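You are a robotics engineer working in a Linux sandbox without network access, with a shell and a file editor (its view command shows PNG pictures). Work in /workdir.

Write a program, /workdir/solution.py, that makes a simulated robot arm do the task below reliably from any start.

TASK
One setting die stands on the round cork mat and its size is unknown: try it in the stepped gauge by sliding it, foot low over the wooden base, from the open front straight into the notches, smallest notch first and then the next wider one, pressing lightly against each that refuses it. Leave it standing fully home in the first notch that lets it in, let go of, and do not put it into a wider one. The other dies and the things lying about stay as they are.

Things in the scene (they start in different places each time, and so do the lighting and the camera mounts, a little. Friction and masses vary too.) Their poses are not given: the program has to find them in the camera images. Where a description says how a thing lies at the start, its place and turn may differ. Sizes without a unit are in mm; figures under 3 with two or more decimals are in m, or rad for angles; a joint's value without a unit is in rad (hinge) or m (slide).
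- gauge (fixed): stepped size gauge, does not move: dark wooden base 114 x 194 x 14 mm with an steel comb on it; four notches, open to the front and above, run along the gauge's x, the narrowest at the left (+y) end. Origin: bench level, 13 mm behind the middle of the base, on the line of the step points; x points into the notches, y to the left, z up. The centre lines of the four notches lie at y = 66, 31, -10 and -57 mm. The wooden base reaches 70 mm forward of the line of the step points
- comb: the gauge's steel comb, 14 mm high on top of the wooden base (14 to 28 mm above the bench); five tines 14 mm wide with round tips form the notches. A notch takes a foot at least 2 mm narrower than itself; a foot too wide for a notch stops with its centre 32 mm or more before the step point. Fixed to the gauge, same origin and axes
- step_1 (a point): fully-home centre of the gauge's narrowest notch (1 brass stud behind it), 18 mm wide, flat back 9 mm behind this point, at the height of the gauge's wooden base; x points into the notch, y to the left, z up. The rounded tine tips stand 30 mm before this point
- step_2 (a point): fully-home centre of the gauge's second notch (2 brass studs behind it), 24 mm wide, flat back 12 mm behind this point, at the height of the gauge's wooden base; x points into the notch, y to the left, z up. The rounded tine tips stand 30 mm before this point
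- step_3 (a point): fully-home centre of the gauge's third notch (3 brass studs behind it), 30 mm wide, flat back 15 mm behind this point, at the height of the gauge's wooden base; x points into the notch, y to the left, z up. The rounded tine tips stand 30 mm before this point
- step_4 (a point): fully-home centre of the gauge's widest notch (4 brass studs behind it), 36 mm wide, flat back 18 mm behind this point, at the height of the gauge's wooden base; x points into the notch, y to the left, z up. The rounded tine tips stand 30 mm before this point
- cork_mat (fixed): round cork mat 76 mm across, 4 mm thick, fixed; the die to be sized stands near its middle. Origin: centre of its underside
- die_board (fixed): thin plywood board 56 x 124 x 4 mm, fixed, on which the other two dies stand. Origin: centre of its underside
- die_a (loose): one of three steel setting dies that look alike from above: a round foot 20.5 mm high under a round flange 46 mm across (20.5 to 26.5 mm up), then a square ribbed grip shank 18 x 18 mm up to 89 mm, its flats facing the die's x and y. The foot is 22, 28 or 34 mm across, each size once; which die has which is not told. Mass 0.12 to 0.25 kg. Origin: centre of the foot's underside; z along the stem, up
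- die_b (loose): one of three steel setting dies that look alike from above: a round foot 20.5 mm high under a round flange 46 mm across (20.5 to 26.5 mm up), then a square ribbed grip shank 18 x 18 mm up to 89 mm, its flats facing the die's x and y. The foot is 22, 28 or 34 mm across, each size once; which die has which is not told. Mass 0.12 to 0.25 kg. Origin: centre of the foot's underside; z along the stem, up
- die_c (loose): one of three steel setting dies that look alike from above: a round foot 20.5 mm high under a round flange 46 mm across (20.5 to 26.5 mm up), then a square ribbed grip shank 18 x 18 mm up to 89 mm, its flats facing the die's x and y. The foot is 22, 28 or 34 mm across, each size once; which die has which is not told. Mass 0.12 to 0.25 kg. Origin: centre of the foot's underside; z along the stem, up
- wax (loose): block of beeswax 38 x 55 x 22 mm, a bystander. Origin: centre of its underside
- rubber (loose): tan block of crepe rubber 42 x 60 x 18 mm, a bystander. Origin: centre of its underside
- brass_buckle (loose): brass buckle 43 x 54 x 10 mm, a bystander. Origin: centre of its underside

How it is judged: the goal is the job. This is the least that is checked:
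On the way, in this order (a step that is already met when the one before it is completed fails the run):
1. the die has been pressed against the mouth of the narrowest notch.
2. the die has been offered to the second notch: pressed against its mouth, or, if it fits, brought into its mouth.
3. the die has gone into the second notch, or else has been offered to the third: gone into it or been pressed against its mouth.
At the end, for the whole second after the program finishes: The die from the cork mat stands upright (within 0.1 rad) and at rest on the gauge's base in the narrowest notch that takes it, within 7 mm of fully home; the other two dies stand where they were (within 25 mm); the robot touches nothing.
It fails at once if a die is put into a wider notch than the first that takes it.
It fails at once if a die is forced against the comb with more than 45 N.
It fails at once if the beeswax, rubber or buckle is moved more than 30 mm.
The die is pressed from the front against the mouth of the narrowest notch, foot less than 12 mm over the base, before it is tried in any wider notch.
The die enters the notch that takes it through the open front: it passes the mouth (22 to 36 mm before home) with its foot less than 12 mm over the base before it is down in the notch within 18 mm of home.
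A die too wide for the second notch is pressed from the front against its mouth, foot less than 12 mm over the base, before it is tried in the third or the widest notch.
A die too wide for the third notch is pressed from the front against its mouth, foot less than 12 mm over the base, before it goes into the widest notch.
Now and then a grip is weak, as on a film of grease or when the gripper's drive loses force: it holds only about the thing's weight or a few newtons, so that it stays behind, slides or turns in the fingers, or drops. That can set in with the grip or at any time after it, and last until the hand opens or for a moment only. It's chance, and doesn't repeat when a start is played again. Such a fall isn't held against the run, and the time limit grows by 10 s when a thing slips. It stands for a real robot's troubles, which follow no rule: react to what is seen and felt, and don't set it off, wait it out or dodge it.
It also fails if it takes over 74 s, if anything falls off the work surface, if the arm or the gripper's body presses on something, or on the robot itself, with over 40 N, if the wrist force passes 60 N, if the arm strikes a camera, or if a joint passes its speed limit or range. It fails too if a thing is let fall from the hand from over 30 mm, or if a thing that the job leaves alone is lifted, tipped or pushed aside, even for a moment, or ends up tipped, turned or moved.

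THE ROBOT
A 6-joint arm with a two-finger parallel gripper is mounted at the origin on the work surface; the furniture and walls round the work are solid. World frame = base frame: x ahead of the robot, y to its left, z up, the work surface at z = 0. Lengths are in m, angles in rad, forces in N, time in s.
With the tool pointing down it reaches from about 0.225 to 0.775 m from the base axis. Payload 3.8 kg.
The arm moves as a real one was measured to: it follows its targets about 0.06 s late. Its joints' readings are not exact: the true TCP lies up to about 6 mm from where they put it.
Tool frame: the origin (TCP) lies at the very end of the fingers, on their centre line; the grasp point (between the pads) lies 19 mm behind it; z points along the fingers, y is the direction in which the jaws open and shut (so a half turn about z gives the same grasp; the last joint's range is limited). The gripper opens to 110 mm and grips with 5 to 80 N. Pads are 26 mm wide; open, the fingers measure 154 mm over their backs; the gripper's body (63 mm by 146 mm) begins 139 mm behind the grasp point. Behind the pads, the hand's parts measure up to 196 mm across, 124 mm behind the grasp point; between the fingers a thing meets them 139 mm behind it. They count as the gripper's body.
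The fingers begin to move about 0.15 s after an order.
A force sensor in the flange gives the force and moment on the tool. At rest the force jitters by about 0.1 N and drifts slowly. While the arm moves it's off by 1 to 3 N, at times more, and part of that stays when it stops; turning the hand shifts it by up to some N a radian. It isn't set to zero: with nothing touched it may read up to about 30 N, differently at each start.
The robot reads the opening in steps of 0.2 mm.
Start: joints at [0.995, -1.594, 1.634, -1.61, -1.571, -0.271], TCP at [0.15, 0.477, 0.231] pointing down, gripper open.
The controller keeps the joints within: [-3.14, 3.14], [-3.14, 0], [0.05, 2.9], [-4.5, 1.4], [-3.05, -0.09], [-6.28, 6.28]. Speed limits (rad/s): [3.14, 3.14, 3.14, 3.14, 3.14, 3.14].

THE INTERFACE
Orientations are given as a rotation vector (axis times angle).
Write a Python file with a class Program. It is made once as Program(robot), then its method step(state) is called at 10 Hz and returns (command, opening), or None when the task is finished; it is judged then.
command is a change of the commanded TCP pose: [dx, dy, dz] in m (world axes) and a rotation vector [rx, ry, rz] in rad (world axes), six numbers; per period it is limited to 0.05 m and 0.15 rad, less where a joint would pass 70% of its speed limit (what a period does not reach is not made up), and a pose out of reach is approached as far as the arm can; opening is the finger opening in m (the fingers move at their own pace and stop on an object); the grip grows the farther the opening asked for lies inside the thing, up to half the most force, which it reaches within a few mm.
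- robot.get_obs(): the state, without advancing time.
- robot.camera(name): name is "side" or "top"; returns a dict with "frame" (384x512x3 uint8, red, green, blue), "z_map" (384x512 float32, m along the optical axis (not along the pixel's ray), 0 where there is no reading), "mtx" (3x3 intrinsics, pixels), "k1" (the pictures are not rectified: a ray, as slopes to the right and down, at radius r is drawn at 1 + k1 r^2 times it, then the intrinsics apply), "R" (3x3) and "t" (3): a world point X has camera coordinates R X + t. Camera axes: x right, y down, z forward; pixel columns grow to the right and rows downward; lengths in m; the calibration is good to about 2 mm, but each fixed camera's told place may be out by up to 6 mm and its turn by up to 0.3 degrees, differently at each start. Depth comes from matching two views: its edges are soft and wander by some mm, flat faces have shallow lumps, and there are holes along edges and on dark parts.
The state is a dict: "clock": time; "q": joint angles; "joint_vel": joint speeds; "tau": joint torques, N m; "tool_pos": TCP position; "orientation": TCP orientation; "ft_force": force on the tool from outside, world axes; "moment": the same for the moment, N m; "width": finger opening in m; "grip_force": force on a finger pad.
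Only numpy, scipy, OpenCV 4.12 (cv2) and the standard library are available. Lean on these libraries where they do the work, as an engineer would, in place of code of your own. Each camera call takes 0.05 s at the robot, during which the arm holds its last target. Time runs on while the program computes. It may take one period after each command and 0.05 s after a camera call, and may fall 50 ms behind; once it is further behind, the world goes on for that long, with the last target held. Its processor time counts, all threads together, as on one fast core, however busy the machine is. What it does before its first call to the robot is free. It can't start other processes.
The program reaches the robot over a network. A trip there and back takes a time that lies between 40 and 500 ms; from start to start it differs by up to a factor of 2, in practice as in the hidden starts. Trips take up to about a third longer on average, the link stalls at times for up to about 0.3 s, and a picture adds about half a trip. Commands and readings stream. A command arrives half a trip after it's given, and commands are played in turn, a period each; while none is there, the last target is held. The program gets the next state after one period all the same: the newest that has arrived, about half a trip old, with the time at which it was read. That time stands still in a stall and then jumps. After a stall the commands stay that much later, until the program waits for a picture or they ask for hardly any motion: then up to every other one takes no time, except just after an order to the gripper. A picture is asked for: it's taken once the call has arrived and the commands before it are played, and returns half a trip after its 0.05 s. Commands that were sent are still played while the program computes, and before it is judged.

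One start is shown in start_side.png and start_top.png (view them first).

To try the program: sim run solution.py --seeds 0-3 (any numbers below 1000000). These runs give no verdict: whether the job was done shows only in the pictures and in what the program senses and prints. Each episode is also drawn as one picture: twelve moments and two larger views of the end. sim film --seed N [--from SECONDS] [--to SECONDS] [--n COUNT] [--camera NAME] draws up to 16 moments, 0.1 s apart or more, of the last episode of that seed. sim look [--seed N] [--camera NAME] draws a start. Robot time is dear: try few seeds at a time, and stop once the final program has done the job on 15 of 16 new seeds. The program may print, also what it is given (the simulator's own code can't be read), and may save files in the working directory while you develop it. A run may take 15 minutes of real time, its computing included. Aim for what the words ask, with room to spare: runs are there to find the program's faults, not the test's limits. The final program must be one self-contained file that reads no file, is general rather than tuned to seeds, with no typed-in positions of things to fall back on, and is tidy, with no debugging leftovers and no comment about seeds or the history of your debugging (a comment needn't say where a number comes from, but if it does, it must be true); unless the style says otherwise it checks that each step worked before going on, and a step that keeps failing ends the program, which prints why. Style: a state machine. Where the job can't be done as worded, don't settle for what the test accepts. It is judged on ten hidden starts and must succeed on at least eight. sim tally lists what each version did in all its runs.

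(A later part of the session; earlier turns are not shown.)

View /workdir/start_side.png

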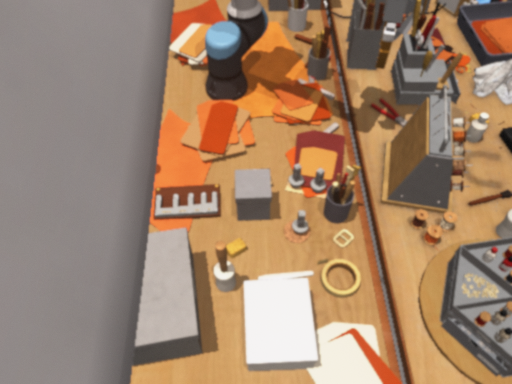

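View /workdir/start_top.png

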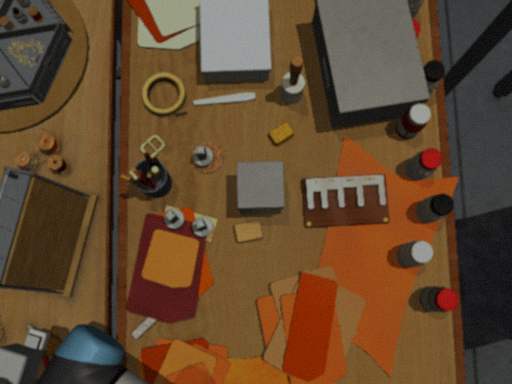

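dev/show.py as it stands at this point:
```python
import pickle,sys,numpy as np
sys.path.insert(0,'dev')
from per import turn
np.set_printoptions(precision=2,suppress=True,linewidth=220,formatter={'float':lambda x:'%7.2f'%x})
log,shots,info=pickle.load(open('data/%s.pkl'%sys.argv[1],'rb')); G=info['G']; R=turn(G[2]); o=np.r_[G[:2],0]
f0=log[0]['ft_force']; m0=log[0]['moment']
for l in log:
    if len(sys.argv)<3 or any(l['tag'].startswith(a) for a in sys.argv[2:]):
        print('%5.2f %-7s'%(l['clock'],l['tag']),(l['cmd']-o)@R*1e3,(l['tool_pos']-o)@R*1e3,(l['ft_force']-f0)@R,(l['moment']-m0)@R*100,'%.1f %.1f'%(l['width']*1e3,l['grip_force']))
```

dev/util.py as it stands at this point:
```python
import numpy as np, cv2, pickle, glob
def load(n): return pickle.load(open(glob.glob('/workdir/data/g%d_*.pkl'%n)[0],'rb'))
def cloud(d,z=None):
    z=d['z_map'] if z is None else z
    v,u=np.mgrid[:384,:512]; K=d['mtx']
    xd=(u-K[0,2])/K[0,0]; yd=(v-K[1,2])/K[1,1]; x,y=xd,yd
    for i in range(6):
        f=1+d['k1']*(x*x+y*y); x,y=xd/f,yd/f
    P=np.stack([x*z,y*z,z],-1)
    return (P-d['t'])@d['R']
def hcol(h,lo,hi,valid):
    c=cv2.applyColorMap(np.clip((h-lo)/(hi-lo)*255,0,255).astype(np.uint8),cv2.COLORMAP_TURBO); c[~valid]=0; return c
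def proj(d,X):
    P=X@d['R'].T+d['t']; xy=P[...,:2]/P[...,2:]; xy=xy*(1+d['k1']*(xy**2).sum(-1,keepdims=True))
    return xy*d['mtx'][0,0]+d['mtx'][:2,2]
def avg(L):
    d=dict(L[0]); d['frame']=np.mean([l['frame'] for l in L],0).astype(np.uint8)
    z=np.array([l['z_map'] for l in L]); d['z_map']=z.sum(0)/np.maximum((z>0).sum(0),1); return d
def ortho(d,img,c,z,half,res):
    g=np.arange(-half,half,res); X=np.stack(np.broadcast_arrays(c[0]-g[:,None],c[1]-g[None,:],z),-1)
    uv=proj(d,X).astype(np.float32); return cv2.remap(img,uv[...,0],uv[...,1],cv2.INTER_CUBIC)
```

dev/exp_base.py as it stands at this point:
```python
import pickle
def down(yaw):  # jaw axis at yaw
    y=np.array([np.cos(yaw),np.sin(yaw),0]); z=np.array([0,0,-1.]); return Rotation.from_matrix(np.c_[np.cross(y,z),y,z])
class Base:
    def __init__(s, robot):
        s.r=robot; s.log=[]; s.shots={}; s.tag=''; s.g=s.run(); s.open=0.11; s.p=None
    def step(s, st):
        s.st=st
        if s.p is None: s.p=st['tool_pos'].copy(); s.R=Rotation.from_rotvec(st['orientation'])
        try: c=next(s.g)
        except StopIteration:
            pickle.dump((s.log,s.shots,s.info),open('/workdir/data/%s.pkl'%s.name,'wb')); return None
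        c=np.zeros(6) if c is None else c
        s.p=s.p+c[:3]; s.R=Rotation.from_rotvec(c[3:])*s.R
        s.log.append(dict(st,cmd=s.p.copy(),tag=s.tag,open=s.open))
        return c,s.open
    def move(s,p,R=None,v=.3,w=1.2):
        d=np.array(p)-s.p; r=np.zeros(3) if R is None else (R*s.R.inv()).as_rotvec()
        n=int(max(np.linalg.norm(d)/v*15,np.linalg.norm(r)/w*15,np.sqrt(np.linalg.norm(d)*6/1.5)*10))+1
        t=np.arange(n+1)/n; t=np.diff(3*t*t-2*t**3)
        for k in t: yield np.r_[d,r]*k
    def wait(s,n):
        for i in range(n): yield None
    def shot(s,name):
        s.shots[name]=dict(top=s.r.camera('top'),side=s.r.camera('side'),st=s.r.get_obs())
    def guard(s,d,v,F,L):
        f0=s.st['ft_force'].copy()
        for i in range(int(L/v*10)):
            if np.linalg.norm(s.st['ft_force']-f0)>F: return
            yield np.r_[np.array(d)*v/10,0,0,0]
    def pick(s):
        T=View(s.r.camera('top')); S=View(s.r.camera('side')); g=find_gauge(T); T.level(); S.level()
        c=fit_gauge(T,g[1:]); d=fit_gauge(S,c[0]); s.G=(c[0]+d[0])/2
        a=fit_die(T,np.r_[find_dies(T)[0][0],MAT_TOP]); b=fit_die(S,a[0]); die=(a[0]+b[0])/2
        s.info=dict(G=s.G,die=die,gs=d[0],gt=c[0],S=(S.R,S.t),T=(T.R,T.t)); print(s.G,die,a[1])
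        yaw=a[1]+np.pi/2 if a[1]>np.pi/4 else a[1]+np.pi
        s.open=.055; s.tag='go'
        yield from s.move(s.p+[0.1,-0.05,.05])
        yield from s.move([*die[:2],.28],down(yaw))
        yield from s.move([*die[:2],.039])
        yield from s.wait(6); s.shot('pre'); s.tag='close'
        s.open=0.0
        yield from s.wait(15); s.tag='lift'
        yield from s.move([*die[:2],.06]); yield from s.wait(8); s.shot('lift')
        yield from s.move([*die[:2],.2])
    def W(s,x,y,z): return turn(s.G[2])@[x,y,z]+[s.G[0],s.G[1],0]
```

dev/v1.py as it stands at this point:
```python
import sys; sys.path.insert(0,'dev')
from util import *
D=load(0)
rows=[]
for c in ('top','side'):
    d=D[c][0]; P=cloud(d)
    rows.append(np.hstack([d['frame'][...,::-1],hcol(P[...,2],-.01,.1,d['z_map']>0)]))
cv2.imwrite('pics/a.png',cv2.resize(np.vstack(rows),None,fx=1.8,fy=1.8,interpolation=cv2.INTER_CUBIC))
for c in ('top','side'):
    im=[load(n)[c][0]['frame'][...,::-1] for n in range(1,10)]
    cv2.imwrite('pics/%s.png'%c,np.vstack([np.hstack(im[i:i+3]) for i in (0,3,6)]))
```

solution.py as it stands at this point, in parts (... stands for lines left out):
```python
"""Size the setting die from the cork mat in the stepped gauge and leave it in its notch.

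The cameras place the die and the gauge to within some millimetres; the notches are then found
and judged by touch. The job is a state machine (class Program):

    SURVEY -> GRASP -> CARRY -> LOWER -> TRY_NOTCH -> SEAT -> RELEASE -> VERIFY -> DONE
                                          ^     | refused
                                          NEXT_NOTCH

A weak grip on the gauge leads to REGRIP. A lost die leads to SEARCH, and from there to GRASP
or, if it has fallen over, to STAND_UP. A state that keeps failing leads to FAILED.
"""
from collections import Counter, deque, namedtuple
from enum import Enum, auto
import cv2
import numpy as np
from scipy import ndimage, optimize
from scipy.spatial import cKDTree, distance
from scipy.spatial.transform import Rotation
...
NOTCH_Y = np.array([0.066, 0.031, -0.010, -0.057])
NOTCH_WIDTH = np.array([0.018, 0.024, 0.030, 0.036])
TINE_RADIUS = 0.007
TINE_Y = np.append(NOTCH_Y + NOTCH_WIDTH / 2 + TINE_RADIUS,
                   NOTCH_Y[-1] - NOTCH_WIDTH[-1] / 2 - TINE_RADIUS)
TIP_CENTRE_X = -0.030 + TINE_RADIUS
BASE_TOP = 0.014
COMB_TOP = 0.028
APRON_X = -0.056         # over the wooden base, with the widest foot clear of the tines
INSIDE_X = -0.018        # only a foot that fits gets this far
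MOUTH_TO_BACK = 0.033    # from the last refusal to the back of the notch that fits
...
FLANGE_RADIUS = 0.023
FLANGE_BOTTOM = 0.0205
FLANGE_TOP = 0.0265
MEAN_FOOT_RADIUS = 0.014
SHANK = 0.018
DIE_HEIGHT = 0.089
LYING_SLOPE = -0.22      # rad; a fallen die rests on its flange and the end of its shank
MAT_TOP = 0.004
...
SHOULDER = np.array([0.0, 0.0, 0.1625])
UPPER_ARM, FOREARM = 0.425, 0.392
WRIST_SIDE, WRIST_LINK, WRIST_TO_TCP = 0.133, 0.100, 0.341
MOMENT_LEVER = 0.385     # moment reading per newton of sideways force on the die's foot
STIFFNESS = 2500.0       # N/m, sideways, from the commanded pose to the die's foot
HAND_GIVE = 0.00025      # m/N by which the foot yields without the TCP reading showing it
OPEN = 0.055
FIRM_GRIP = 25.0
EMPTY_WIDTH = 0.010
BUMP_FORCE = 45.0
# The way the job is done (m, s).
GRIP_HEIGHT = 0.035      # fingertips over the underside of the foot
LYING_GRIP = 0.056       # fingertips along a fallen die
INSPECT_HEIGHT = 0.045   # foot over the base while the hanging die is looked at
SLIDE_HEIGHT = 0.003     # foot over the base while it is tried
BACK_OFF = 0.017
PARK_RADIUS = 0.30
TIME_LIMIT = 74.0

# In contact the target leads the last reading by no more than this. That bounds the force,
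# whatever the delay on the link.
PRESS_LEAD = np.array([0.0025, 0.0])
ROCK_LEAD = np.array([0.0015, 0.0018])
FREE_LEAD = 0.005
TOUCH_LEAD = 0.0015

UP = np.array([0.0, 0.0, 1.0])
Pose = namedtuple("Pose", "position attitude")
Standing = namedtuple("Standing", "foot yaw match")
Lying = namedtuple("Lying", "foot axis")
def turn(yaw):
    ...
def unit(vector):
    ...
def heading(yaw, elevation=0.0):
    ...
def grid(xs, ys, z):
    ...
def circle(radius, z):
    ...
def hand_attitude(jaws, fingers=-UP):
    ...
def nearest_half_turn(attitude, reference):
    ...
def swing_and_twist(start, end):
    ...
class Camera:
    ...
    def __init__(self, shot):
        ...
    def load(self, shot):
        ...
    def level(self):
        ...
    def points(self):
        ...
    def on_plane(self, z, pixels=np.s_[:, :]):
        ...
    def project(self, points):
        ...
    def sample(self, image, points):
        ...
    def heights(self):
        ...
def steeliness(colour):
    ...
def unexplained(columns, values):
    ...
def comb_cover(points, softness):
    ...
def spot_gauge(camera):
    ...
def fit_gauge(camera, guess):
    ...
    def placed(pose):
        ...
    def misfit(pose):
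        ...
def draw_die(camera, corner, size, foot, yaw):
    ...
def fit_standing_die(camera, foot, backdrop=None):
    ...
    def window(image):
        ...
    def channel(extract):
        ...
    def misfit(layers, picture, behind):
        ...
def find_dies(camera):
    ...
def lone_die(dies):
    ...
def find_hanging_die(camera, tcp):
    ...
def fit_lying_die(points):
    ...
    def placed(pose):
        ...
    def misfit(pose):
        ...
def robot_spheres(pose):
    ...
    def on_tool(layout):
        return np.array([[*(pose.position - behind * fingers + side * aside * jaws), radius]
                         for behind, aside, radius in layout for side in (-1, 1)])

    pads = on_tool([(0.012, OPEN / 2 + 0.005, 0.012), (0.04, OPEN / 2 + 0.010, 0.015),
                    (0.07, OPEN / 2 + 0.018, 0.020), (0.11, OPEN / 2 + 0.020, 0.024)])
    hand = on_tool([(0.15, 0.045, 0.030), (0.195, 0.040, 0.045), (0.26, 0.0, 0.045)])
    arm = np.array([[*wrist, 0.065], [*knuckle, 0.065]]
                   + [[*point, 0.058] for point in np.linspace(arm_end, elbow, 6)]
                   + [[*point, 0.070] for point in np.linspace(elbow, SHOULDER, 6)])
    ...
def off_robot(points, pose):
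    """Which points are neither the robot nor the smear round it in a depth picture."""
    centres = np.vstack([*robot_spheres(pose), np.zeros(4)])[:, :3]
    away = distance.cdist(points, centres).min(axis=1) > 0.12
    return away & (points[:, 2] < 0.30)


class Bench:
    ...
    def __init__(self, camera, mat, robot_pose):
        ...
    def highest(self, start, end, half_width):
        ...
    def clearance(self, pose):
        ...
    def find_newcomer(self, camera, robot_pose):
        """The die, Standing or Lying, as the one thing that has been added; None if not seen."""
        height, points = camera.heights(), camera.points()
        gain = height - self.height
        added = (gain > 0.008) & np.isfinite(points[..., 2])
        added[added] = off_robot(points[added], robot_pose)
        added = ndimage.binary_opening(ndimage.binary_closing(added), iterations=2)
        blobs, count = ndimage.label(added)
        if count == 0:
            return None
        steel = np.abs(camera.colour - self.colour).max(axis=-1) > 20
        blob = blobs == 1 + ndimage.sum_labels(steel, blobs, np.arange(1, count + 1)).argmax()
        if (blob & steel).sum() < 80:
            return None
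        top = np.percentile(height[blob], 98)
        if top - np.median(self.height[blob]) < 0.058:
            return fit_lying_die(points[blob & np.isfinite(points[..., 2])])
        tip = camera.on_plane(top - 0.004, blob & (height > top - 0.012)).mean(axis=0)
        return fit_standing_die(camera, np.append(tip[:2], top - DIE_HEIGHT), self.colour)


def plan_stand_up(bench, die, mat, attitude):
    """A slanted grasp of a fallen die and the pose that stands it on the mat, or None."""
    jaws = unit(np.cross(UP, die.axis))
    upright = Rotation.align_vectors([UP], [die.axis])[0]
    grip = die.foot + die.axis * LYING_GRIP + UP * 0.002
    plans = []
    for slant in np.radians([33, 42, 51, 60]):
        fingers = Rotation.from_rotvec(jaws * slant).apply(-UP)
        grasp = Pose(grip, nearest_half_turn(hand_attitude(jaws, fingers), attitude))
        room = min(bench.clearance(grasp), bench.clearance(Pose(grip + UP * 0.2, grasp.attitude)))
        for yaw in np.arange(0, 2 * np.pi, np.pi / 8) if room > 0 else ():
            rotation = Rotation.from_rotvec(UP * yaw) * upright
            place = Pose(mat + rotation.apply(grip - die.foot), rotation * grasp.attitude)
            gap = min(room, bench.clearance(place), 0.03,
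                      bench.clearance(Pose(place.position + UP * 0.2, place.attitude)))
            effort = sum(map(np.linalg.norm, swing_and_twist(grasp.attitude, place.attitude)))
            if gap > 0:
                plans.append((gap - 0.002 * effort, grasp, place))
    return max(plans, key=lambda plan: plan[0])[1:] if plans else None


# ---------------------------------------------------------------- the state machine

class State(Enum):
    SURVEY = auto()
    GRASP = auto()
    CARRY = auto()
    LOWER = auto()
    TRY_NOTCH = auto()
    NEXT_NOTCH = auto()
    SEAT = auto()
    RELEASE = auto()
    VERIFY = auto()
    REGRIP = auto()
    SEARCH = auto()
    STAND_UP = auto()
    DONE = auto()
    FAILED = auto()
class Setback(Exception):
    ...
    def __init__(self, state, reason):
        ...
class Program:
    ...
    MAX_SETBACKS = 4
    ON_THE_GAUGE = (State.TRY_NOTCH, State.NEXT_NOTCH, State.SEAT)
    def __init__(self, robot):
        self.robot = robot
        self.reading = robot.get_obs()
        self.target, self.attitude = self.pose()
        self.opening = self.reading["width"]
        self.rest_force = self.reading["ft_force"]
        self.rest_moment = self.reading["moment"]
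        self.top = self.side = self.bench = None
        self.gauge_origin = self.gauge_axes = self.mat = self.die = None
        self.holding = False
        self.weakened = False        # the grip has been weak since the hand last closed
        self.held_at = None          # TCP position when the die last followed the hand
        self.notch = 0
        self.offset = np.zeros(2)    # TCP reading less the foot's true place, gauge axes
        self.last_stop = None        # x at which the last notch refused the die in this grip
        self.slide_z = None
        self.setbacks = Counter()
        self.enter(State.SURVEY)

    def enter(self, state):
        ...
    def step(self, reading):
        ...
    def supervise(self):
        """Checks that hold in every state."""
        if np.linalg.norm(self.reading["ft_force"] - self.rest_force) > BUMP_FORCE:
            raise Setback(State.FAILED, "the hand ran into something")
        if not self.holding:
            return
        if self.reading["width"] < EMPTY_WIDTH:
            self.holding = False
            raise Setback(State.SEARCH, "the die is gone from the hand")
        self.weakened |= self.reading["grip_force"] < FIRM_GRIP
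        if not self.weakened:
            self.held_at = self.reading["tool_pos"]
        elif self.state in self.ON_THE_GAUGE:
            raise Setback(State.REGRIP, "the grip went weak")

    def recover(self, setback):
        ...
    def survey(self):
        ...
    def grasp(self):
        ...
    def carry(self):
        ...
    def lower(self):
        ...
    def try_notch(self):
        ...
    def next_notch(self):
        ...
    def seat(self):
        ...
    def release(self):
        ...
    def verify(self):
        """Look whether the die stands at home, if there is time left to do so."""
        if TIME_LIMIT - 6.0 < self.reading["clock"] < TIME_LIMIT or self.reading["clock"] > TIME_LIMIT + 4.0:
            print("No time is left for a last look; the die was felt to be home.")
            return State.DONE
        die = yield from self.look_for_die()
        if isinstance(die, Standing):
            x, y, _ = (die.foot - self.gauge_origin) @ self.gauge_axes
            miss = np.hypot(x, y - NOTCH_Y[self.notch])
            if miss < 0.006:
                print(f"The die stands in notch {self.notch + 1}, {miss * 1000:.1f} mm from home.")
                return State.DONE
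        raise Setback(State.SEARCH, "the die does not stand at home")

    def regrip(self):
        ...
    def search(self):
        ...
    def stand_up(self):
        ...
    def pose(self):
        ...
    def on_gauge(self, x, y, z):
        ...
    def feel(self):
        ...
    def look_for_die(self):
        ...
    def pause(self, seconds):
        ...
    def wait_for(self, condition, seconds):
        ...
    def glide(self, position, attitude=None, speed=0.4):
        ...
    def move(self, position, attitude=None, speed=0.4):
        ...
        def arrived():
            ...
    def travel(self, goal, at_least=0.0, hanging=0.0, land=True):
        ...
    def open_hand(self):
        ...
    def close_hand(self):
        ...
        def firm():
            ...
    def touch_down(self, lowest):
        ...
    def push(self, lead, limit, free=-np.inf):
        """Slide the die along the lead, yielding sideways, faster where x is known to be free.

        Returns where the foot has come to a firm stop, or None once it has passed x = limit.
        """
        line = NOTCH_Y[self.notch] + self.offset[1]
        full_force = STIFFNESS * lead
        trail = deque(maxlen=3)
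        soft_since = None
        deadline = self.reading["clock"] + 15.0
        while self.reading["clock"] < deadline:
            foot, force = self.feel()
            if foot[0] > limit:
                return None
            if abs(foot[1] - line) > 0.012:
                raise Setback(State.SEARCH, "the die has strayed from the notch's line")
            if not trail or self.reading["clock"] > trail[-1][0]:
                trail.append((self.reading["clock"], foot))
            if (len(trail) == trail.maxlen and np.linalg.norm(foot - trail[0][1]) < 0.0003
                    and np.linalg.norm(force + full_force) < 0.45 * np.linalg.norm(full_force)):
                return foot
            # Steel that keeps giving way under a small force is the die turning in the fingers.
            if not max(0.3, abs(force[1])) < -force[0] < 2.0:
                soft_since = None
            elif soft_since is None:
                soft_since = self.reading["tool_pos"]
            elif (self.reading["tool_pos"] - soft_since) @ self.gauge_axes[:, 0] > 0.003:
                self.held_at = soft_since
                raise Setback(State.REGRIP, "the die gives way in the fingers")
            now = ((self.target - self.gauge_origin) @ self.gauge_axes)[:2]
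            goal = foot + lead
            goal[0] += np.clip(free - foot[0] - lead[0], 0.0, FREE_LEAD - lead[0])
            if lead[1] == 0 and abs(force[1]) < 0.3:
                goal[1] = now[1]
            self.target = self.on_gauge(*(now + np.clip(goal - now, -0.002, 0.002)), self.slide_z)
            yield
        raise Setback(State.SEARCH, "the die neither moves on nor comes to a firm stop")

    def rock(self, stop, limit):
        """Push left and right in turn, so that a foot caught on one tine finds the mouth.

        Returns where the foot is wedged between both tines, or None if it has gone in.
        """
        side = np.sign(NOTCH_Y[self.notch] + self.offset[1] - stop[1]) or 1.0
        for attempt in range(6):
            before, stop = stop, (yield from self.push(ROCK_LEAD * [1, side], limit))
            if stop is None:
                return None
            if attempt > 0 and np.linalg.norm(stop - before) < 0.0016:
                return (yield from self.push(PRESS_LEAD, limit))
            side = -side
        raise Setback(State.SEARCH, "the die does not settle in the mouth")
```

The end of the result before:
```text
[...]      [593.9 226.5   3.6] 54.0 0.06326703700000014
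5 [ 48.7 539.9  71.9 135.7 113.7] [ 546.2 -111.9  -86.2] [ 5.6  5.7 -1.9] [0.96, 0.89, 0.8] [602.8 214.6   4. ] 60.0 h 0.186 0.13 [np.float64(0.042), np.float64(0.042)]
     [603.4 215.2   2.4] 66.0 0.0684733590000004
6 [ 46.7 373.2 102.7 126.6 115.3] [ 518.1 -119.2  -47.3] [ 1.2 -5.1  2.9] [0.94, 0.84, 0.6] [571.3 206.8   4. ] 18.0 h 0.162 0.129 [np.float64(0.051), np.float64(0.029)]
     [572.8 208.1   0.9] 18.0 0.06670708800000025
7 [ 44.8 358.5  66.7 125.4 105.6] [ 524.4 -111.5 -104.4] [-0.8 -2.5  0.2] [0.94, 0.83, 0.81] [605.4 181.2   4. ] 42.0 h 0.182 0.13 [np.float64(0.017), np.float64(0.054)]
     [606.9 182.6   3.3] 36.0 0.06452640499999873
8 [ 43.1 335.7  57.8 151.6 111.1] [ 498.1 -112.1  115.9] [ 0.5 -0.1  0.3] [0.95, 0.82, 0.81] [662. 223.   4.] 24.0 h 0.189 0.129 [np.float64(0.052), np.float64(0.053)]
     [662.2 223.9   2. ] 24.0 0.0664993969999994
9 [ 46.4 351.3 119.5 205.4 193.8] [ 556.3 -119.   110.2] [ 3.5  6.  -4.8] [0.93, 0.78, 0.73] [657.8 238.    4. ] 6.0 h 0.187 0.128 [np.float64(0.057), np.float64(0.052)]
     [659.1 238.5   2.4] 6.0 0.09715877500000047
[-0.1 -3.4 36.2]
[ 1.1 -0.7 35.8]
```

```bash
cd /workdir; python3 - <<'E'
s=open('solution.py').read()
def rep(a,b):
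    global s
    assert s.count(a)==1,a
    s=s.replace(a,b)
rep("np.clip(free - foot[0] - lead[0], 0.0,","np.clip(free - foot[0], 0.0,")
rep("side = np.sign(NOTCH_Y[self.notch] + self.offset[1] - stop[1]) or 1.0","side = np.copysign(1.0, stop[1] - NOTCH_Y[self.notch] - self.offset[1])")
rep("""        if TIME_LIMIT - 6.0 < self.reading["clock"] < TIME_LIMIT or self.reading["clock"] > TIME_LIMIT + 4.0:
            print("No time is left for a last look; the die was felt to be home.")
""","""        if self.reading["clock"] > TIME_LIMIT + SLIP_ALLOWANCE * self.slipped - 7.0:
            print("No time is left for a last look; the die was felt to be home.")
""")
rep("TIME_LIMIT = 74.0\n","TIME_LIMIT = 74.0\nSLIP_ALLOWANCE = 10.0\n")
rep("""        self.held_at = None  ""","""        self.slipped = False         # the die has left the hand by accident
        self.held_at = None  """)
rep("""            self.holding = False
            raise Setback(State.SEARCH, "the die is gone""","""            self.holding, self.slipped = False, True
            raise Setback(State.SEARCH, "the die is gone""")
open('solution.py','w').write(s)
E
cat > dev/wrap.py <<'E'

import pickle
_P = Program
class _Rob:
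    def __init__(s, r): s.r = r; s.shots = []
    def get_obs(s): return s.r.get_obs()
    def camera(s, n):
        d = s.r.camera(n); s.shots.append((n, d, s.r.get_obs())); return d
class Program(_P):
    def __init__(s, robot):
        s.log = []; s.trace = []; s.fault_t = None; s.faults = list(FAULTS); s.t_enter = 0
        super().__init__(_Rob(robot))
    def enter(s, state):
        s.t_enter = s.reading['clock']
        s.trace.append('%s@%.1f' % (state.name, s.t_enter))
        if state.name == 'NEXT_NOTCH': s.trace.append('(%.1f,%.1f)' % (s.last_stop*1e3, s.offset[1]*1e3))
        if state.name == 'TRY_NOTCH' and s.last_stop is None: s.trace.append('[off %.1f,%.1f z %.1f]' % (*s.offset*1e3, s.slide_z*1e3))
        if state.name in ('STAND_UP', 'GRASP'): s.trace.append(str([np.round(np.array(x), 3).tolist() for x in s.die]))
        super().enter(state)
    def step(s, r):
        out = super().step(r)
        if out is not None and s.faults:
            st, notch, t0, dur, op = s.faults[0]
            if s.fault_t is None and s.state.name == st and s.notch == notch and r['clock'] - s.t_enter >= t0: s.fault_t = r['clock']; s.trace.append('FAULT@%.1f' % r['clock'])
            if s.fault_t is not None:
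                if r['clock'] - s.fault_t > dur or s.opening > 0.02: s.faults.pop(0); s.fault_t = None
                else: out = (out[0], op)
        s.log.append(dict(r, cmd=s.target.copy(), tag=s.state.name, open=s.opening, feel=None if s.gauge_axes is None else s.feel()))
        if out is None:
            name = 'r%d' % int(abs(s.robot.shots[0][1]['t'][0]) * 1e6)
            print(name, ' '.join(s.trace))
            w = [l['clock'] for l in s.log if 0.010 < l['width'] < .019 and l['grip_force'] < 25 and l['open'] == 0]
            print('weak', np.round(w, 1), 'max side force', max(np.linalg.norm(l['feel'][1]) for l in s.log if l['tag'] in ('TRY_NOTCH', 'SEAT', 'NEXT_NOTCH', 'DONE', 'FAILED')).round(1))
            pickle.dump((s.log, s.robot.shots, dict(G=np.r_[s.gauge_origin[:2], np.arctan2(s.gauge_axes[1, 0], s.gauge_axes[0, 0])])), open('/workdir/data/%s.pkl' % name, 'wb'))
        return out
E
cat > dev/go.sh <<'E'
#!/bin/bash
cd /workdir; (cat solution.py; echo "FAULTS = ${2:-[]}"; cat dev/wrap.py) > dev/run.py; sim run dev/run.py --seeds $1
E
chmod +x dev/go.sh; dev/go.sh 0-3
```

```text
seed 0: ran (34.63 s, 0.62 s of it while the program computed)
  peaks (forces smoothed over 0.04 s; joint_speed as a share of its limit): {'wrist_N': 21.26, 'joint_speed': 0.55}
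  printed:
    10.7 s, LOWER: the die has slipped in the fingers
    Notch 1 refuses the die.
    Notch 2 refuses the die.
    Notch 3 takes the die.
    32.0 s, VERIFY: the die does not stand at home
    32.3 s, GRASP: there is no room to grasp the die
    32.6 s, GRASP: there is no room to grasp the die
    32.9 s, GRASP: there is no room to grasp the die
    33.2 s, GRASP: there is no room to grasp the die
    Giving up in GRASP: there is no room to grasp the die
    r105368 SURVEY@0.0 GRASP@0.1 [[0.577, 0.228, 0.004], 0.628, 0.923] CARRY@5.7 LOWER@8.6 REGRIP@10.7 TRY_NOTCH@13.3 [off -2.2,-2.7 z 52.0] NEXT_NOTCH@17.4 (-41.4,-5.6) TRY_NOTCH@19.0 NEXT_NOTCH@21.2 (-37.0,-5.5) TRY_NOTCH@22.9 SEAT@26.0 RELEASE@28.2 VERIFY@29.8 SEARCH@32.0 GRASP@32.3 [[0.14, 0.096, 0.165], 0.0, 0.3869999945163727] SEARCH@32.3 GRASP@32.6 [[0.139, 0.094, 0.168], 0.105, 0.37400001287460327] SEARCH@32.6 GRASP@32.9 [[0.139, 0.095, 0.165], 0.105, 0.36399999260902405] SEARCH@32.9 GRASP@33.2 [[0.142, 0.093, 0.167], 0.105, 0.3540000021457672] FAILED@33.2
    weak [7.4] max side force 6.5
seed 1: ran (30.2 s, 0.68 s of it while the program computed)
  peaks (forces smoothed over 0.04 s; joint_speed as a share of its limit): {'wrist_N': 14.37, 'joint_speed': 0.54}
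  printed:
    Notch 1 refuses the die.
    Notch 2 refuses the die.
    Notch 3 takes the die.
    27.7 s, VERIFY: the die does not stand at home
    27.9 s, GRASP: there is no room to grasp the die
    28.2 s, GRASP: there is no room to grasp the die
    28.5 s, GRASP: there is no room to grasp the die
    28.8 s, GRASP: there is no room to grasp the die
    Giving up in GRASP: there is no room to grasp the die
    r98710 SURVEY@0.0 GRASP@0.1 [[0.666, 0.118, 0.004], 0.419, 0.93] CARRY@5.3 LOWER@8.3 TRY_NOTCH@10.9 [off -5.3,-2.2 z 52.3] NEXT_NOTCH@15.2 (-44.0,-4.4) TRY_NOTCH@16.7 NEXT_NOTCH@18.7 (-39.3,-4.5) TRY_NOTCH@20.3 SEAT@22.7 RELEASE@24.4 VERIFY@25.7 SEARCH@27.7 GRASP@27.9 [[0.113, 0.115, 0.186], 0.628, 0.3540000021457672] SEARCH@27.9 GRASP@28.2 [[0.114, 0.116, 0.188], 0.524, 0.3449999988079071] SEARCH@28.2 GRASP@28.5 [[0.113, 0.114, 0.187], 0.628, 0.3529999852180481] SEARCH@28.5 GRASP@28.8 [[0.112, 0.112, 0.186], 0.628, 0.3659999966621399] FAILED@28.8
    weak [] max side force 8.0
seed 2: ran (41.08 s, 0.66 s of it while the program computed)
  peaks (forces smoothed over 0.04 s; joint_speed as a share of its limit): {'wrist_N': 14.58, 'joint_speed': 0.31}
  printed:
    Notch 1 refuses the die.
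    Notch 2 refuses the die.
    Notch 3 refuses the die.
    Notch 4 takes the die.
    38.0 s, VERIFY: the die does not stand at home
    38.4 s, GRASP: there is no room to grasp the die
    38.8 s, GRASP: there is no room to grasp the die
    39.2 s, GRASP: there is no room to grasp the die
    39.6 s, GRASP: there is no room to grasp the die
    Giving up in GRASP: there is no room to grasp the die
    r109281 SURVEY@0.0 GRASP@0.0 [[0.611, 0.2, 0.004], 0.628, 0.918] CARRY@5.4 LOWER@8.2 TRY_NOTCH@11.3 [off 0.8,0.1 z 52.4] NEXT_NOTCH@16.7 (-40.1,-3.4) TRY_NOTCH@18.5 NEXT_NOTCH@21.0 (-36.9,-3.4) TRY_NOTCH@22.9 NEXT_NOTCH@25.7 (-32.5,-3.4) TRY_NOTCH@27.7 SEAT@31.5 RELEASE@34.2 VERIFY@35.8 SEARCH@38.0 GRASP@38.4 [[0.118, 0.126, 0.204], 1.257, 0.20800000429153442] SEARCH@38.4 GRASP@38.8 [[0.119, 0.124, 0.204], 0.838, 0.22599999606609344] SEARCH@38.8 GRASP@39.2 [[0.117, 0.124, 0.203], 1.257, 0.2460000067949295] SEARCH@39.2 GRASP@39.6 [[0.118, 0.125, 0.204], 0.838, 0.2329999953508377] FAILED@39.6
    weak [] max side force 7.7
seed 3: ran (34.98 s, 0.69 s of it while the program computed)
  peaks (forces smoothed over 0.04 s; joint_speed as a share of its limit): {'wrist_N': 12.57, 'joint_speed': 0.3}
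  printed:
    Notch 1 refuses the die.
    Notch 2 refuses the die.
    Notch 3 refuses the die.
    Notch 4 takes the die.
    32.4 s, VERIFY: the die does not stand at home
    32.7 s, GRASP: there is no room to grasp the die
    33.0 s, GRASP: there is no room to grasp the die
    33.3 s, GRASP: there is no room to grasp the die
    33.6 s, GRASP: there is no room to grasp the die
    Giving up in GRASP: there is no room to grasp the die
    r100297 SURVEY@0.0 GRASP@0.1 [[0.603, 0.196, 0.004], 0.942, 0.961] CARRY@5.1 LOWER@7.9 TRY_NOTCH@10.7 [off 3.8,-4.1 z 52.1] NEXT_NOTCH@15.0 (-36.7,-5.8) TRY_NOTCH@16.6 NEXT_NOTCH@18.6 (-33.5,-6.0) TRY_NOTCH@20.3 NEXT_NOTCH@22.5 (-28.8,-6.0) TRY_NOTCH@24.3 SEAT@27.1 RELEASE@29.0 VERIFY@30.4 SEARCH@32.4 GRASP@32.7 [[0.118, 0.123, 0.191], 0.733, 0.3580000102519989] SEARCH@32.7 GRASP@33.0 [[0.119, 0.124, 0.194], 0.942, 0.2709999978542328] SEARCH@33.0 GRASP@33.3 [[0.118, 0.123, 0.193], 0.838, 0.36500000953674316] SEARCH@33.3 GRASP@33.6 [[0.118, 0.124, 0.193], 0.419, 0.3479999899864197] FAILED@33.6
    weak [] max side force 8.3
seed 0 drawn, picture: /workdir/pics/film_18_0.png
seed 1 drawn, picture: /workdir/pics/film_18_1.png
seed 2 drawn, picture: /workdir/pics/film_18_2.png
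seed 3 drawn, picture: /workdir/pics/film_18_3.png
4 run
```

```bash
cd /workdir; python3 - <<'E'
s=open('solution.py').read()
def rep(a,b):
    global s
    assert s.count(a)==1,a
    s=s.replace(a,b)
rep("""                   + [[*point, 0.070] for point in np.linspace(elbow, SHOULDER, 6)])""","""                   + [[*(point + WRIST_SIDE * sideways), 0.070]
                      for point in np.linspace(elbow, SHOULDER, 6)])""")
rep("""    centres = np.vstack([*robot_spheres(pose), np.zeros(4)])[:, :3]
    away = distance.cdist(points, centres).min(axis=1) > 0.12
    return away & (points[:, 2] < 0.30)""","""    away = distance.cdist(points, np.vstack(robot_spheres(pose))[:, :3]).min(axis=1) > 0.11
    return away & (np.linalg.norm(points[:, :2], axis=1) > 0.25) & (points[:, 2] < 0.30)""")
rep("""        blobs, count = ndimage.label(added)
        if count == 0:
            return None
        steel = np.abs(camera.colour - self.colour).max(axis=-1) > 20
        blob = blobs == 1 + ndimage.sum_labels(steel, blobs, np.arange(1, count + 1)).argmax()
        if (blob & steel).sum() < 80:
            return None
""","""        blobs = ndimage.label(added)[0]
        areas = np.bincount(blobs.ravel())
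        areas[areas > 1200] = 0
        if areas.max() < 150:
            return None
        blob = blobs == areas.argmax()
""")
open('solution.py','w').write(s)
E
cat > dev/t4.py <<'E'
import sys,time,pickle; sys.path.insert(0,'dev'); sys.path.insert(0,'.')
from solution import *
np.set_printoptions(precision=1,suppress=True,linewidth=200)
class R:
    def __init__(s,shots): s.s=list(shots)
    def get_obs(s): return s.s[0][2]
    def camera(s,n): return s.s.pop(0)[1]
def setup(name):
    log,shots,info=pickle.load(open('data/%s.pkl'%name,'rb')); P=Program(R(shots))
    try:
        while 1: next(P.activity)
    except StopIteration: pass
    return P,log,shots
if __name__=='__main__':
  ims=[]
  for name in sys.argv[1:]:
    P,log,shots=setup(name)
    for n,d,st in [x for x in shots[2:] if x[0]=='top'][:2]:
        P.top.load(d); P.reading=st; die=P.bench.find_newcomer(P.top,P.pose())
        g=P.top.heights()-P.bench.height; a=(g>.008)&np.isfinite(P.top.depth); a[a]=off_robot(P.top.points()[a],P.pose()); a=ndimage.binary_opening(ndimage.binary_closing(a), iterations=2)
        print(name,None if die is None else ((die.foot-P.gauge_origin)@P.gauge_axes*1e3,die[1:]),np.sort(np.bincount(ndimage.label(a)[0].ravel()))[::-1][1:5])
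    im=d['frame'][...,::-1].copy(); im[a^ndimage.binary_erosion(a)]=(0,255,0); ims.append(im)
  while len(ims)%2: ims.append(ims[0]*0)
  cv2.imwrite('pics/a.png',cv2.resize(np.vstack([np.hstack(ims[i:i+2]) for i in range(0,len(ims),2)]),None,fx=1.6,fy=1.6))
E
python3 dev/t4.py r105368 r98710 r109281 r100297; python3 dev/show.py r105368 CARRY | cut -c1-150 | head -24
```

View /workdir/pics/a.png

```text
r105368 (array([  1.3, -11.3,  13. ]), (np.float64(1.4660765716752366), np.float32(0.97849977))) [355  74  71  57]
r105368 (array([  1. , -11.1,  14.3]), (np.float64(1.4660765716752366), np.float32(0.9797359))) [366 101  83  63]
r98710 (array([  0.6, -10.2,  13.1]), (np.float64(0.41887902047863906), np.float32(0.94720304))) [365 155  79  67]
r98710 (array([  1. , -10.6,  11.9]), (np.float64(0.41887902047863906), np.float32(0.9471747))) [347 105  73  67]
r109281 (array([  2. , -58.9,  12.6]), (np.float64(1.4660765716752366), np.float32(0.9511728))) [363 185 109 102]
r109281 (array([  1.6, -58.7,  14.1]), (np.float64(0.0), np.float32(0.9500902))) [341 192 130  77]
r100297 (array([295.7,  35.2,  52. ]), (np.float64(1.1519173063162573), np.float32(0.83688474))) [401 352 212 116]
r100297 (array([  1.9, -58. ,  14.4]), (np.float64(0.10471975511965977), np.float32(0.98833066))) [343 189  69  61]
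 5.68 CARRY   [ -20.55  352.26   46.77] [ -20.74  352.21   38.75] [  -5.60   -2.48   -2.60] [ -18.61   19.97   -1.81] 16.2 39.9
 5.78 CARRY   [ -20.55  352.26   67.24] [ -20.73  352.20   38.76] [  -5.73   -2.56   -2.82] [ -19.32   20.29   -1.11] 16.2 39.9
 5.88 CARRY   [ -20.55  352.26   96.19] [ -21.08  352.06   40.38] [  -5.40   -3.26   -4.24] [ -22.38   27.31   -1.96] 16.2 39.9
 5.98 CARRY   [ -20.55  352.26  129.37] [ -21.28  351.97   52.28] [  -5.71   -1.75   -4.44] [ -20.22   30.53   -1.50] 16.2 39.9
 6.08 CARRY   [ -20.55  352.26  162.55] [ -20.99  352.08   75.43] [  -6.22   -1.54   -5.19] [ -19.53   25.54   -2.48] 16.2 39.9
 6.17 CARRY   [ -20.55  352.26  191.49] [ -20.70  352.21  103.21] [  -6.88   -3.41   -1.86] [ -20.48   22.64   -2.14] 16.2 39.9
 6.28 CARRY   [ -20.55  352.26  211.97] [ -20.46  352.31  136.62] [  -7.11   -2.86   -2.60] [ -16.32   20.11   -2.19] 16.2 39.9
 6.38 CARRY   [ -20.55  352.26  219.73] [ -20.30  352.37  171.55] [  -5.98   -3.46   -1.97] [ -18.52   19.51   -2.42] 16.2 39.9
 6.48 CARRY   [ -21.37  345.59  219.73] [ -20.23  352.40  198.11] [  -6.55   -3.58   -1.50] [ -18.14   17.50   -2.52] 16.2 39.9
 6.58 CARRY   [ -23.64  327.31  219.73] [ -20.15  352.42  214.81] [  -6.18   -2.94   -0.95] [ -16.03   16.85   -1.78] 16.2 39.9
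 6.68 CARRY   [ -27.02  299.99  219.73] [ -20.63  350.30  219.94] [  -4.61   -1.39   -1.56] [   0.30   17.67   -1.75] 16.2 39.9
 6.78 CARRY   [ -31.20  266.23  219.73] [ -22.19  339.99  219.49] [  -6.29   -2.19   -3.04] [   6.80   18.25   -2.15] 16.2 39.9
 6.88 CARRY   [ -35.86  228.59  219.73] [ -24.74  318.88  219.39] [  -4.29   -1.71   -0.54] [   0.64   12.38   -3.55] 16.2 39.9
 6.98 CARRY   [ -40.68  189.66  219.73] [ -28.27  289.45  219.47] [  -5.82   -2.55   -2.33] [  -9.76   19.22   -2.80] 16.2 39.9
 7.08 CARRY   [ -45.35  152.03  219.73] [ -32.51  254.37  219.56] [  -6.17   -3.29   -2.10] [ -18.41   17.56   -4.02] 16.2 39.9
 7.18 CARRY   [ -49.53  118.26  219.73] [ -37.19  216.27  219.61] [  -7.49   -3.49   -1.57] [ -26.13   16.54   -2.74] 16.2 39.9
 7.28 CARRY   [ -52.91   90.95  219.73] [ -41.96  177.73  219.62] [  -6.56   -5.75   -3.43] [ -36.79   18.87   -3.52] 16.2 39.9
 7.38 CARRY   [ -55.17   72.67  219.73] [ -46.17  144.18  219.64] [  -6.27   -6.01   -2.27] [ -45.88   22.85   -3.34] 16.7 19.1
 7.48 CARRY   [ -56.00   66.00  219.73] [ -50.54  109.56  219.60] [  -7.38   -6.31   -2.85] [ -51.38   20.20   -4.24] 15.7 40.0
 7.58 CARRY   [ -56.00   66.00  212.77] [ -53.66   85.07  219.58] [  -5.75   -7.61   -3.76] [ -59.03   20.20   -5.02] 15.7 40.0
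 7.68 CARRY   [ -56.00   66.00  194.81] [ -55.49   70.39  219.63] [  -8.18   -8.72   -2.51] [ -65.89   22.22   -4.71] 15.7 40.0
 7.78 CARRY   [ -56.00   66.00  170.25] [ -55.85   65.75  217.53] [  -6.74   -7.03   -1.95] [ -53.13   14.87   -4.44] 15.7 40.0
 7.88 CARRY   [ -56.00   66.00  143.49] [ -55.56   65.80  207.33] [  -7.03   -6.94    0.39] [ -40.06   11.46   -4.14] 15.7 40.0
 7.98 CARRY   [ -56.00   66.00  118.93] [ -55.62   65.92  187.17] [  -8.06   -8.23   -1.26] [ -39.60   12.06   -3.92] 15.7 40.0
```

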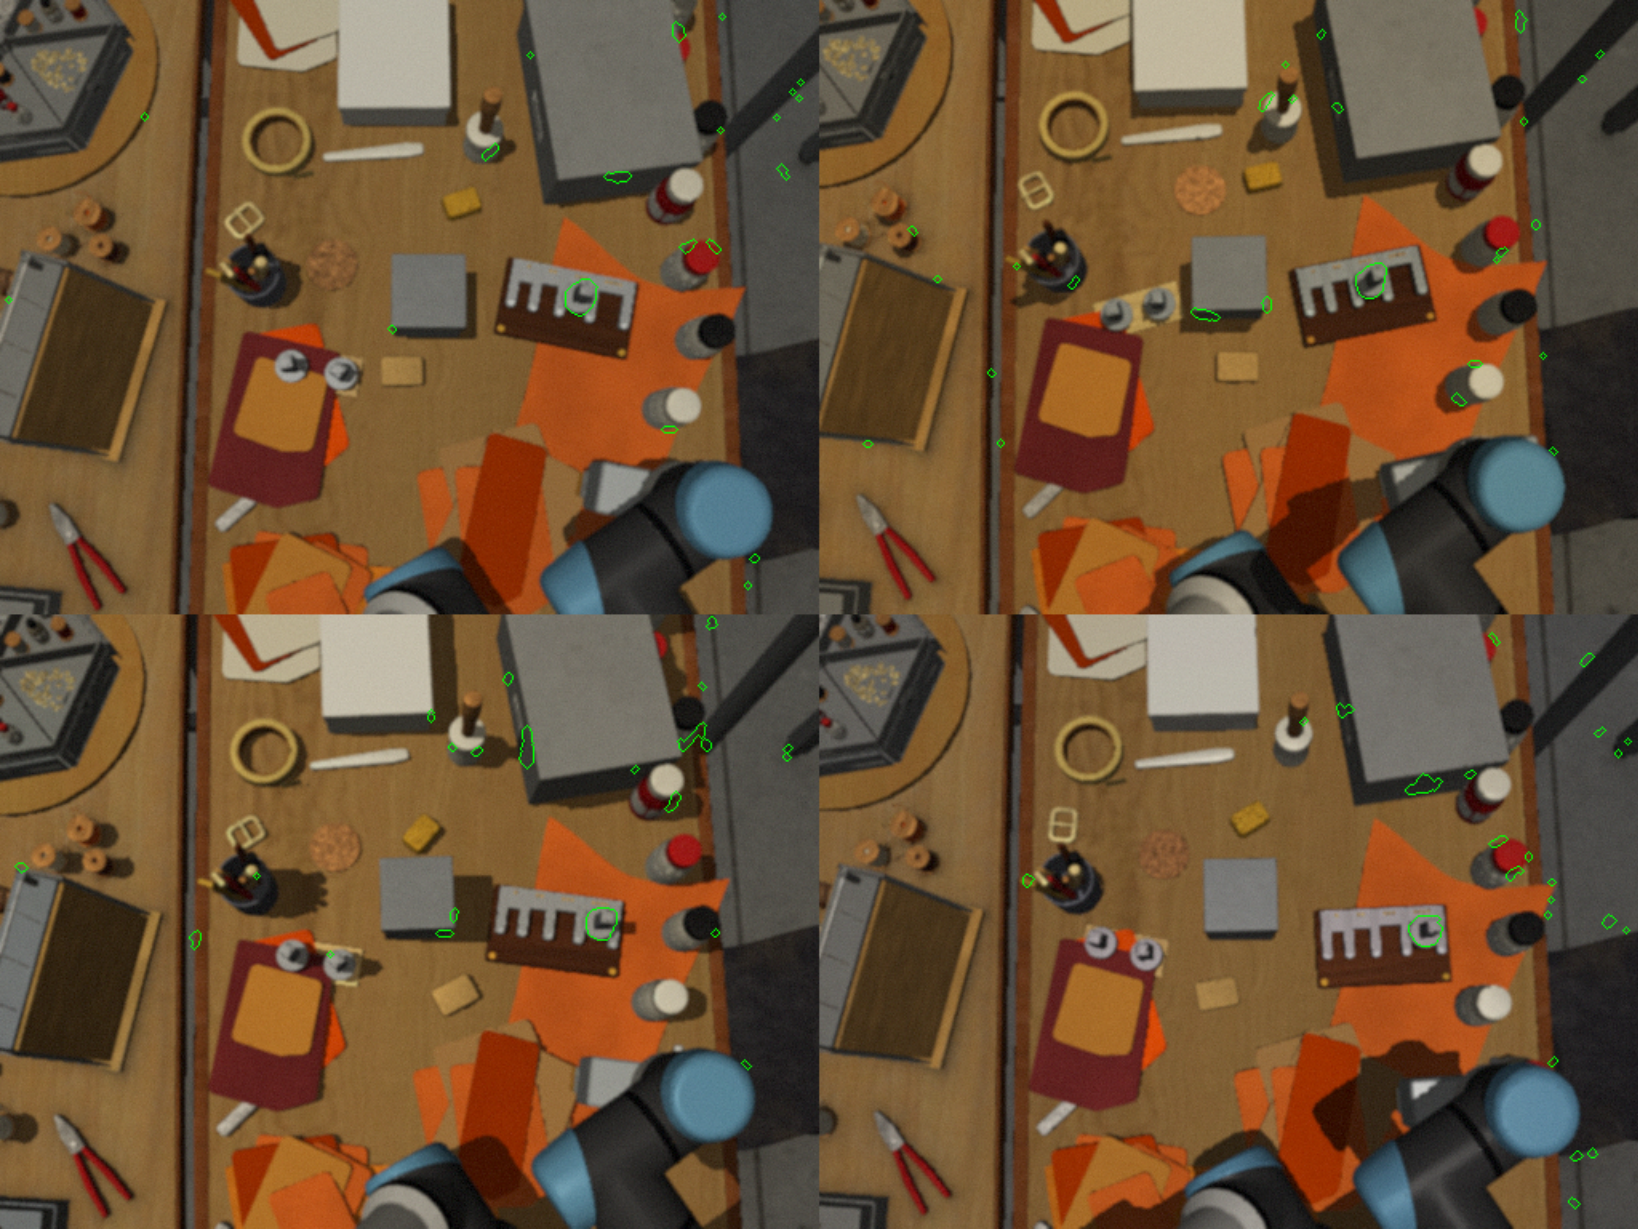

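```bash
cd /workdir; python3 - <<'E'
s=open('solution.py').read()
def rep(a,b):
    global s
    assert s.count(a)==1,a
    s=s.replace(a,b)
a=s.index("        gain = height - self.height"); b=s.index("        top = np.percentile(height[blob], 98)")
s=s[:a]+"""        # The edges of tall things wander from picture to picture, so more is asked for there.
        relief = ndimage.maximum_filter(self.height, 5) - self.height
        added = (height - self.height > 0.004 + relief) & np.isfinite(points[..., 2])
        added[added] = off_robot(points[added], robot_pose)
        added = ndimage.binary_opening(ndimage.binary_closing(added), iterations=2)
        blobs = ndimage.label(added)[0]
        recoloured = np.abs(camera.colour - self.colour).max(axis=-1) > 15
        evidence = np.bincount(blobs.ravel(), weights=recoloured.ravel())
        evidence[np.bincount(blobs.ravel()) > 1200] = 0
        if evidence.max() < 50:
            return None
        blob = blobs == evidence.argmax()
"""+s[b:]
open('solution.py','w').write(s)
E
sed -i 's/a=(g>.008)/a=(g>.004+ndimage.maximum_filter(P.bench.height,5)-P.bench.height)/' dev/t4.py; python3 dev/t4.py r105368 r98710 r109281 r100297
python3 - <<'E'
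import sys; sys.path.insert(0,'dev')
from util import *
np.set_printoptions(precision=3,suppress=True)
for n in (0,9):
    d=load(n)['side'][0]; P=cloud(d)
    for v,u in ((20,20),(200,20),(360,20),(20,120),(200,80)): print(n,v,u,d['z_map'][v,u],P[v,u])
    m=(d['z_map']>0)&(np.hypot(P[...,0]-.56,P[...,1]-.35)<.08); print('cup',np.sort(P[m][:,2])[-10:])
E
dev/go.sh 4,5 "[('CARRY',0,1.0,1.5,0.022)]"; dev/go.sh 6,7 "[('CARRY',0,2.0,1.5,0.022)]"
```

```text
r105368 (array([  1.3, -11.3,  13. ]), (np.float64(1.4660765716752366), np.float32(0.9784718))) [391  33  27  13]
r105368 (array([  1. , -11.1,  14.3]), (np.float64(1.4660765716752366), np.float32(0.9797359))) [402  54]
r98710 (array([  0.6, -10.3,  13. ]), (np.float64(0.41887902047863906), np.float32(0.9466841))) [394 166  89]
r98710 (array([  1.1, -10.5,  11.9]), (np.float64(0.41887902047863906), np.float32(0.9469307))) [378  45  23  18]
r109281 (array([  2. , -58.9,  12.4]), (np.float64(1.4660765716752366), np.float32(0.95117176))) [387  13  13]
r109281 (array([  1.6, -58.7,  14. ]), (np.float64(0.0), np.float32(0.9500902))) [353  65  27  24]
r100297 (array([  1.9, -58.1,  14.2]), (np.float64(0.10471975511965977), np.float32(0.9884694))) [353  84  23  18]
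r100297 (array([  1.9, -58. ,  14.4]), (np.float64(0.10471975511965977), np.float32(0.98833066))) [367  74  55  23]
0 20 20 0.095419504 [1.171 0.038 1.052]
0 200 20 0.08388114 [1.208 0.044 1.04 ]
0 360 20 0.0 [1.257 0.086 1.108]
0 20 120 0.0 [1.257 0.086 1.108]
0 200 80 1.6280402 [ 0.306 -0.523 -0.209]
cup [0.186 0.186 0.186 0.186 0.187 0.187 0.187 0.188 0.188 0.189]
9 20 20 0.08198214 [1.202 0.028 1.065]
9 200 20 0.0713429 [1.234 0.032 1.056]
9 360 20 0.06269277 [1.256 0.037 1.051]
9 20 120 0.1091498 [1.178 0.038 1.05 ]
9 200 80 0.07915209 [1.229 0.039 1.05 ]
cup [0.184 0.184 0.184 0.184 0.184 0.185 0.185 0.185 0.185 0.185]
seed 4: ran (13.82 s, 0.8 s of it while the program computed)
  peaks (forces smoothed over 0.04 s; joint_speed as a share of its limit): {'wrist_N': 4.75, 'joint_speed': 0.51}
  printed:
    8.6 s, LOWER: the die is gone from the hand
    11.5 s, STAND_UP: there is no room to pick up the fallen die
    11.8 s, STAND_UP: there is no room to pick up the fallen die
    12.1 s, STAND_UP: there is no room to pick up the fallen die
    12.4 s, STAND_UP: there is no room to pick up the fallen die
    Giving up in STAND_UP: there is no room to pick up the fallen die
    r101390 SURVEY@0.0 GRASP@0.1 [[0.598, 0.223, 0.004], 0.942, 0.978] CARRY@5.4 FAULT@6.4 LOWER@8.3 SEARCH@8.6 STAND_UP@11.5 [[0.649, 0.155, 0.024], [0.204, 0.964, -0.172]] SEARCH@11.5 STAND_UP@11.8 [[0.648, 0.156, 0.023], [0.221, 0.96, -0.171]] SEARCH@11.8 STAND_UP@12.1 [[0.65, 0.155, 0.023], [0.197, 0.968, -0.154]] SEARCH@12.1 STAND_UP@12.4 [[0.649, 0.156, 0.023], [0.202, 0.966, -0.161]] FAILED@12.4
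    weak [] max side force 0.5
seed 5: ran (52.22 s, 0.64 s of it while the program computed)
  peaks (forces smoothed over 0.04 s; joint_speed as a share of its limit): {'wrist_N': 16.83, 'joint_speed': 0.57}
  printed:
    8.0 s, CARRY: the die is gone from the hand
    Notch 1 refuses the die.
    Notch 2 takes the die.
    The die stands in notch 2, 1.7 mm from home.
    r100978 SURVEY@0.0 GRASP@0.1 [[0.6, 0.212, 0.004], 1.152, 0.963] CARRY@5.0 FAULT@6.0 SEARCH@8.0 STAND_UP@10.8 [[0.548, 0.098, 0.146], [0.029, -0.965, -0.262]] SEARCH@21.8 GRASP@25.1 [[0.605, 0.213, 0.002], 1.361, 0.9589999914169312] CARRY@28.8 LOWER@31.5 TRY_NOTCH@34.2 [off 4.4,4.6 z 50.1] NEXT_NOTCH@39.5 (-32.6,-1.5) TRY_NOTCH@41.2 SEAT@44.7 RELEASE@46.9 VERIFY@48.5 DONE@50.8
    weak [6.3 7.9] max side force 8.2
seed 4 drawn, picture: /workdir/pics/film_20_4.png
seed 5 drawn, picture: /workdir/pics/film_20_5.png
2 run
seed 6: ran (23.12 s, 0.43 s of it while the program computed)
  peaks (forces smoothed over 0.04 s; joint_speed as a share of its limit): {'wrist_N': 32.41, 'joint_speed': 0.59}
  printed:
    9.0 s, LOWER: the die is gone from the hand
    11.7 s, SEARCH: the die is not to be seen
    12.1 s, SEARCH: the die is not to be seen
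    12.6 s, SEARCH: the die is not to be seen
    21.6 s, STAND_UP: the arm does not reach its target
    Giving up in STAND_UP: the arm does not reach its target
    r72978 SURVEY@0.0 GRASP@0.0 [[0.57, 0.209, 0.004], 0.314, 0.945] CARRY@5.0 FAULT@7.0 LOWER@8.1 SEARCH@9.0 SEARCH@11.7 SEARCH@12.1 SEARCH@12.6 STAND_UP@12.9 [[0.255, 0.018, 0.041], [0.733, -0.644, -0.218]] FAILED@21.6
    weak [7.4] max side force 18.7
seed 7: ran (32.16 s, 0.59 s of it while the program computed)
  peaks (forces smoothed over 0.04 s; joint_speed as a share of its limit): {'wrist_N': 11.49, 'joint_speed': 0.28}
  printed:
    8.9 s, LOWER: the die has slipped in the fingers
    Notch 1 refuses the die.
    Notch 2 refuses the die.
    Notch 3 takes the die.
    The die stands in notch 3, 1.2 mm from home.
    r78450 SURVEY@0.0 GRASP@0.1 [[0.607, 0.184, 0.004], 0.628, 0.977] CARRY@4.9 FAULT@6.9 LOWER@7.5 REGRIP@8.9 TRY_NOTCH@12.0 [off 8.8,-6.5 z 52.0] NEXT_NOTCH@16.9 (-23.8,-4.1) TRY_NOTCH@18.5 NEXT_NOTCH@20.6 (-19.5,-4.1) TRY_NOTCH@22.3 SEAT@25.1 RELEASE@27.0 VERIFY@28.5 DONE@30.8
    weak [] max side force 7.1
seed 6 drawn, picture: /workdir/pics/film_22_6.png
seed 7 drawn, picture: /workdir/pics/film_22_7.png
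2 run
```

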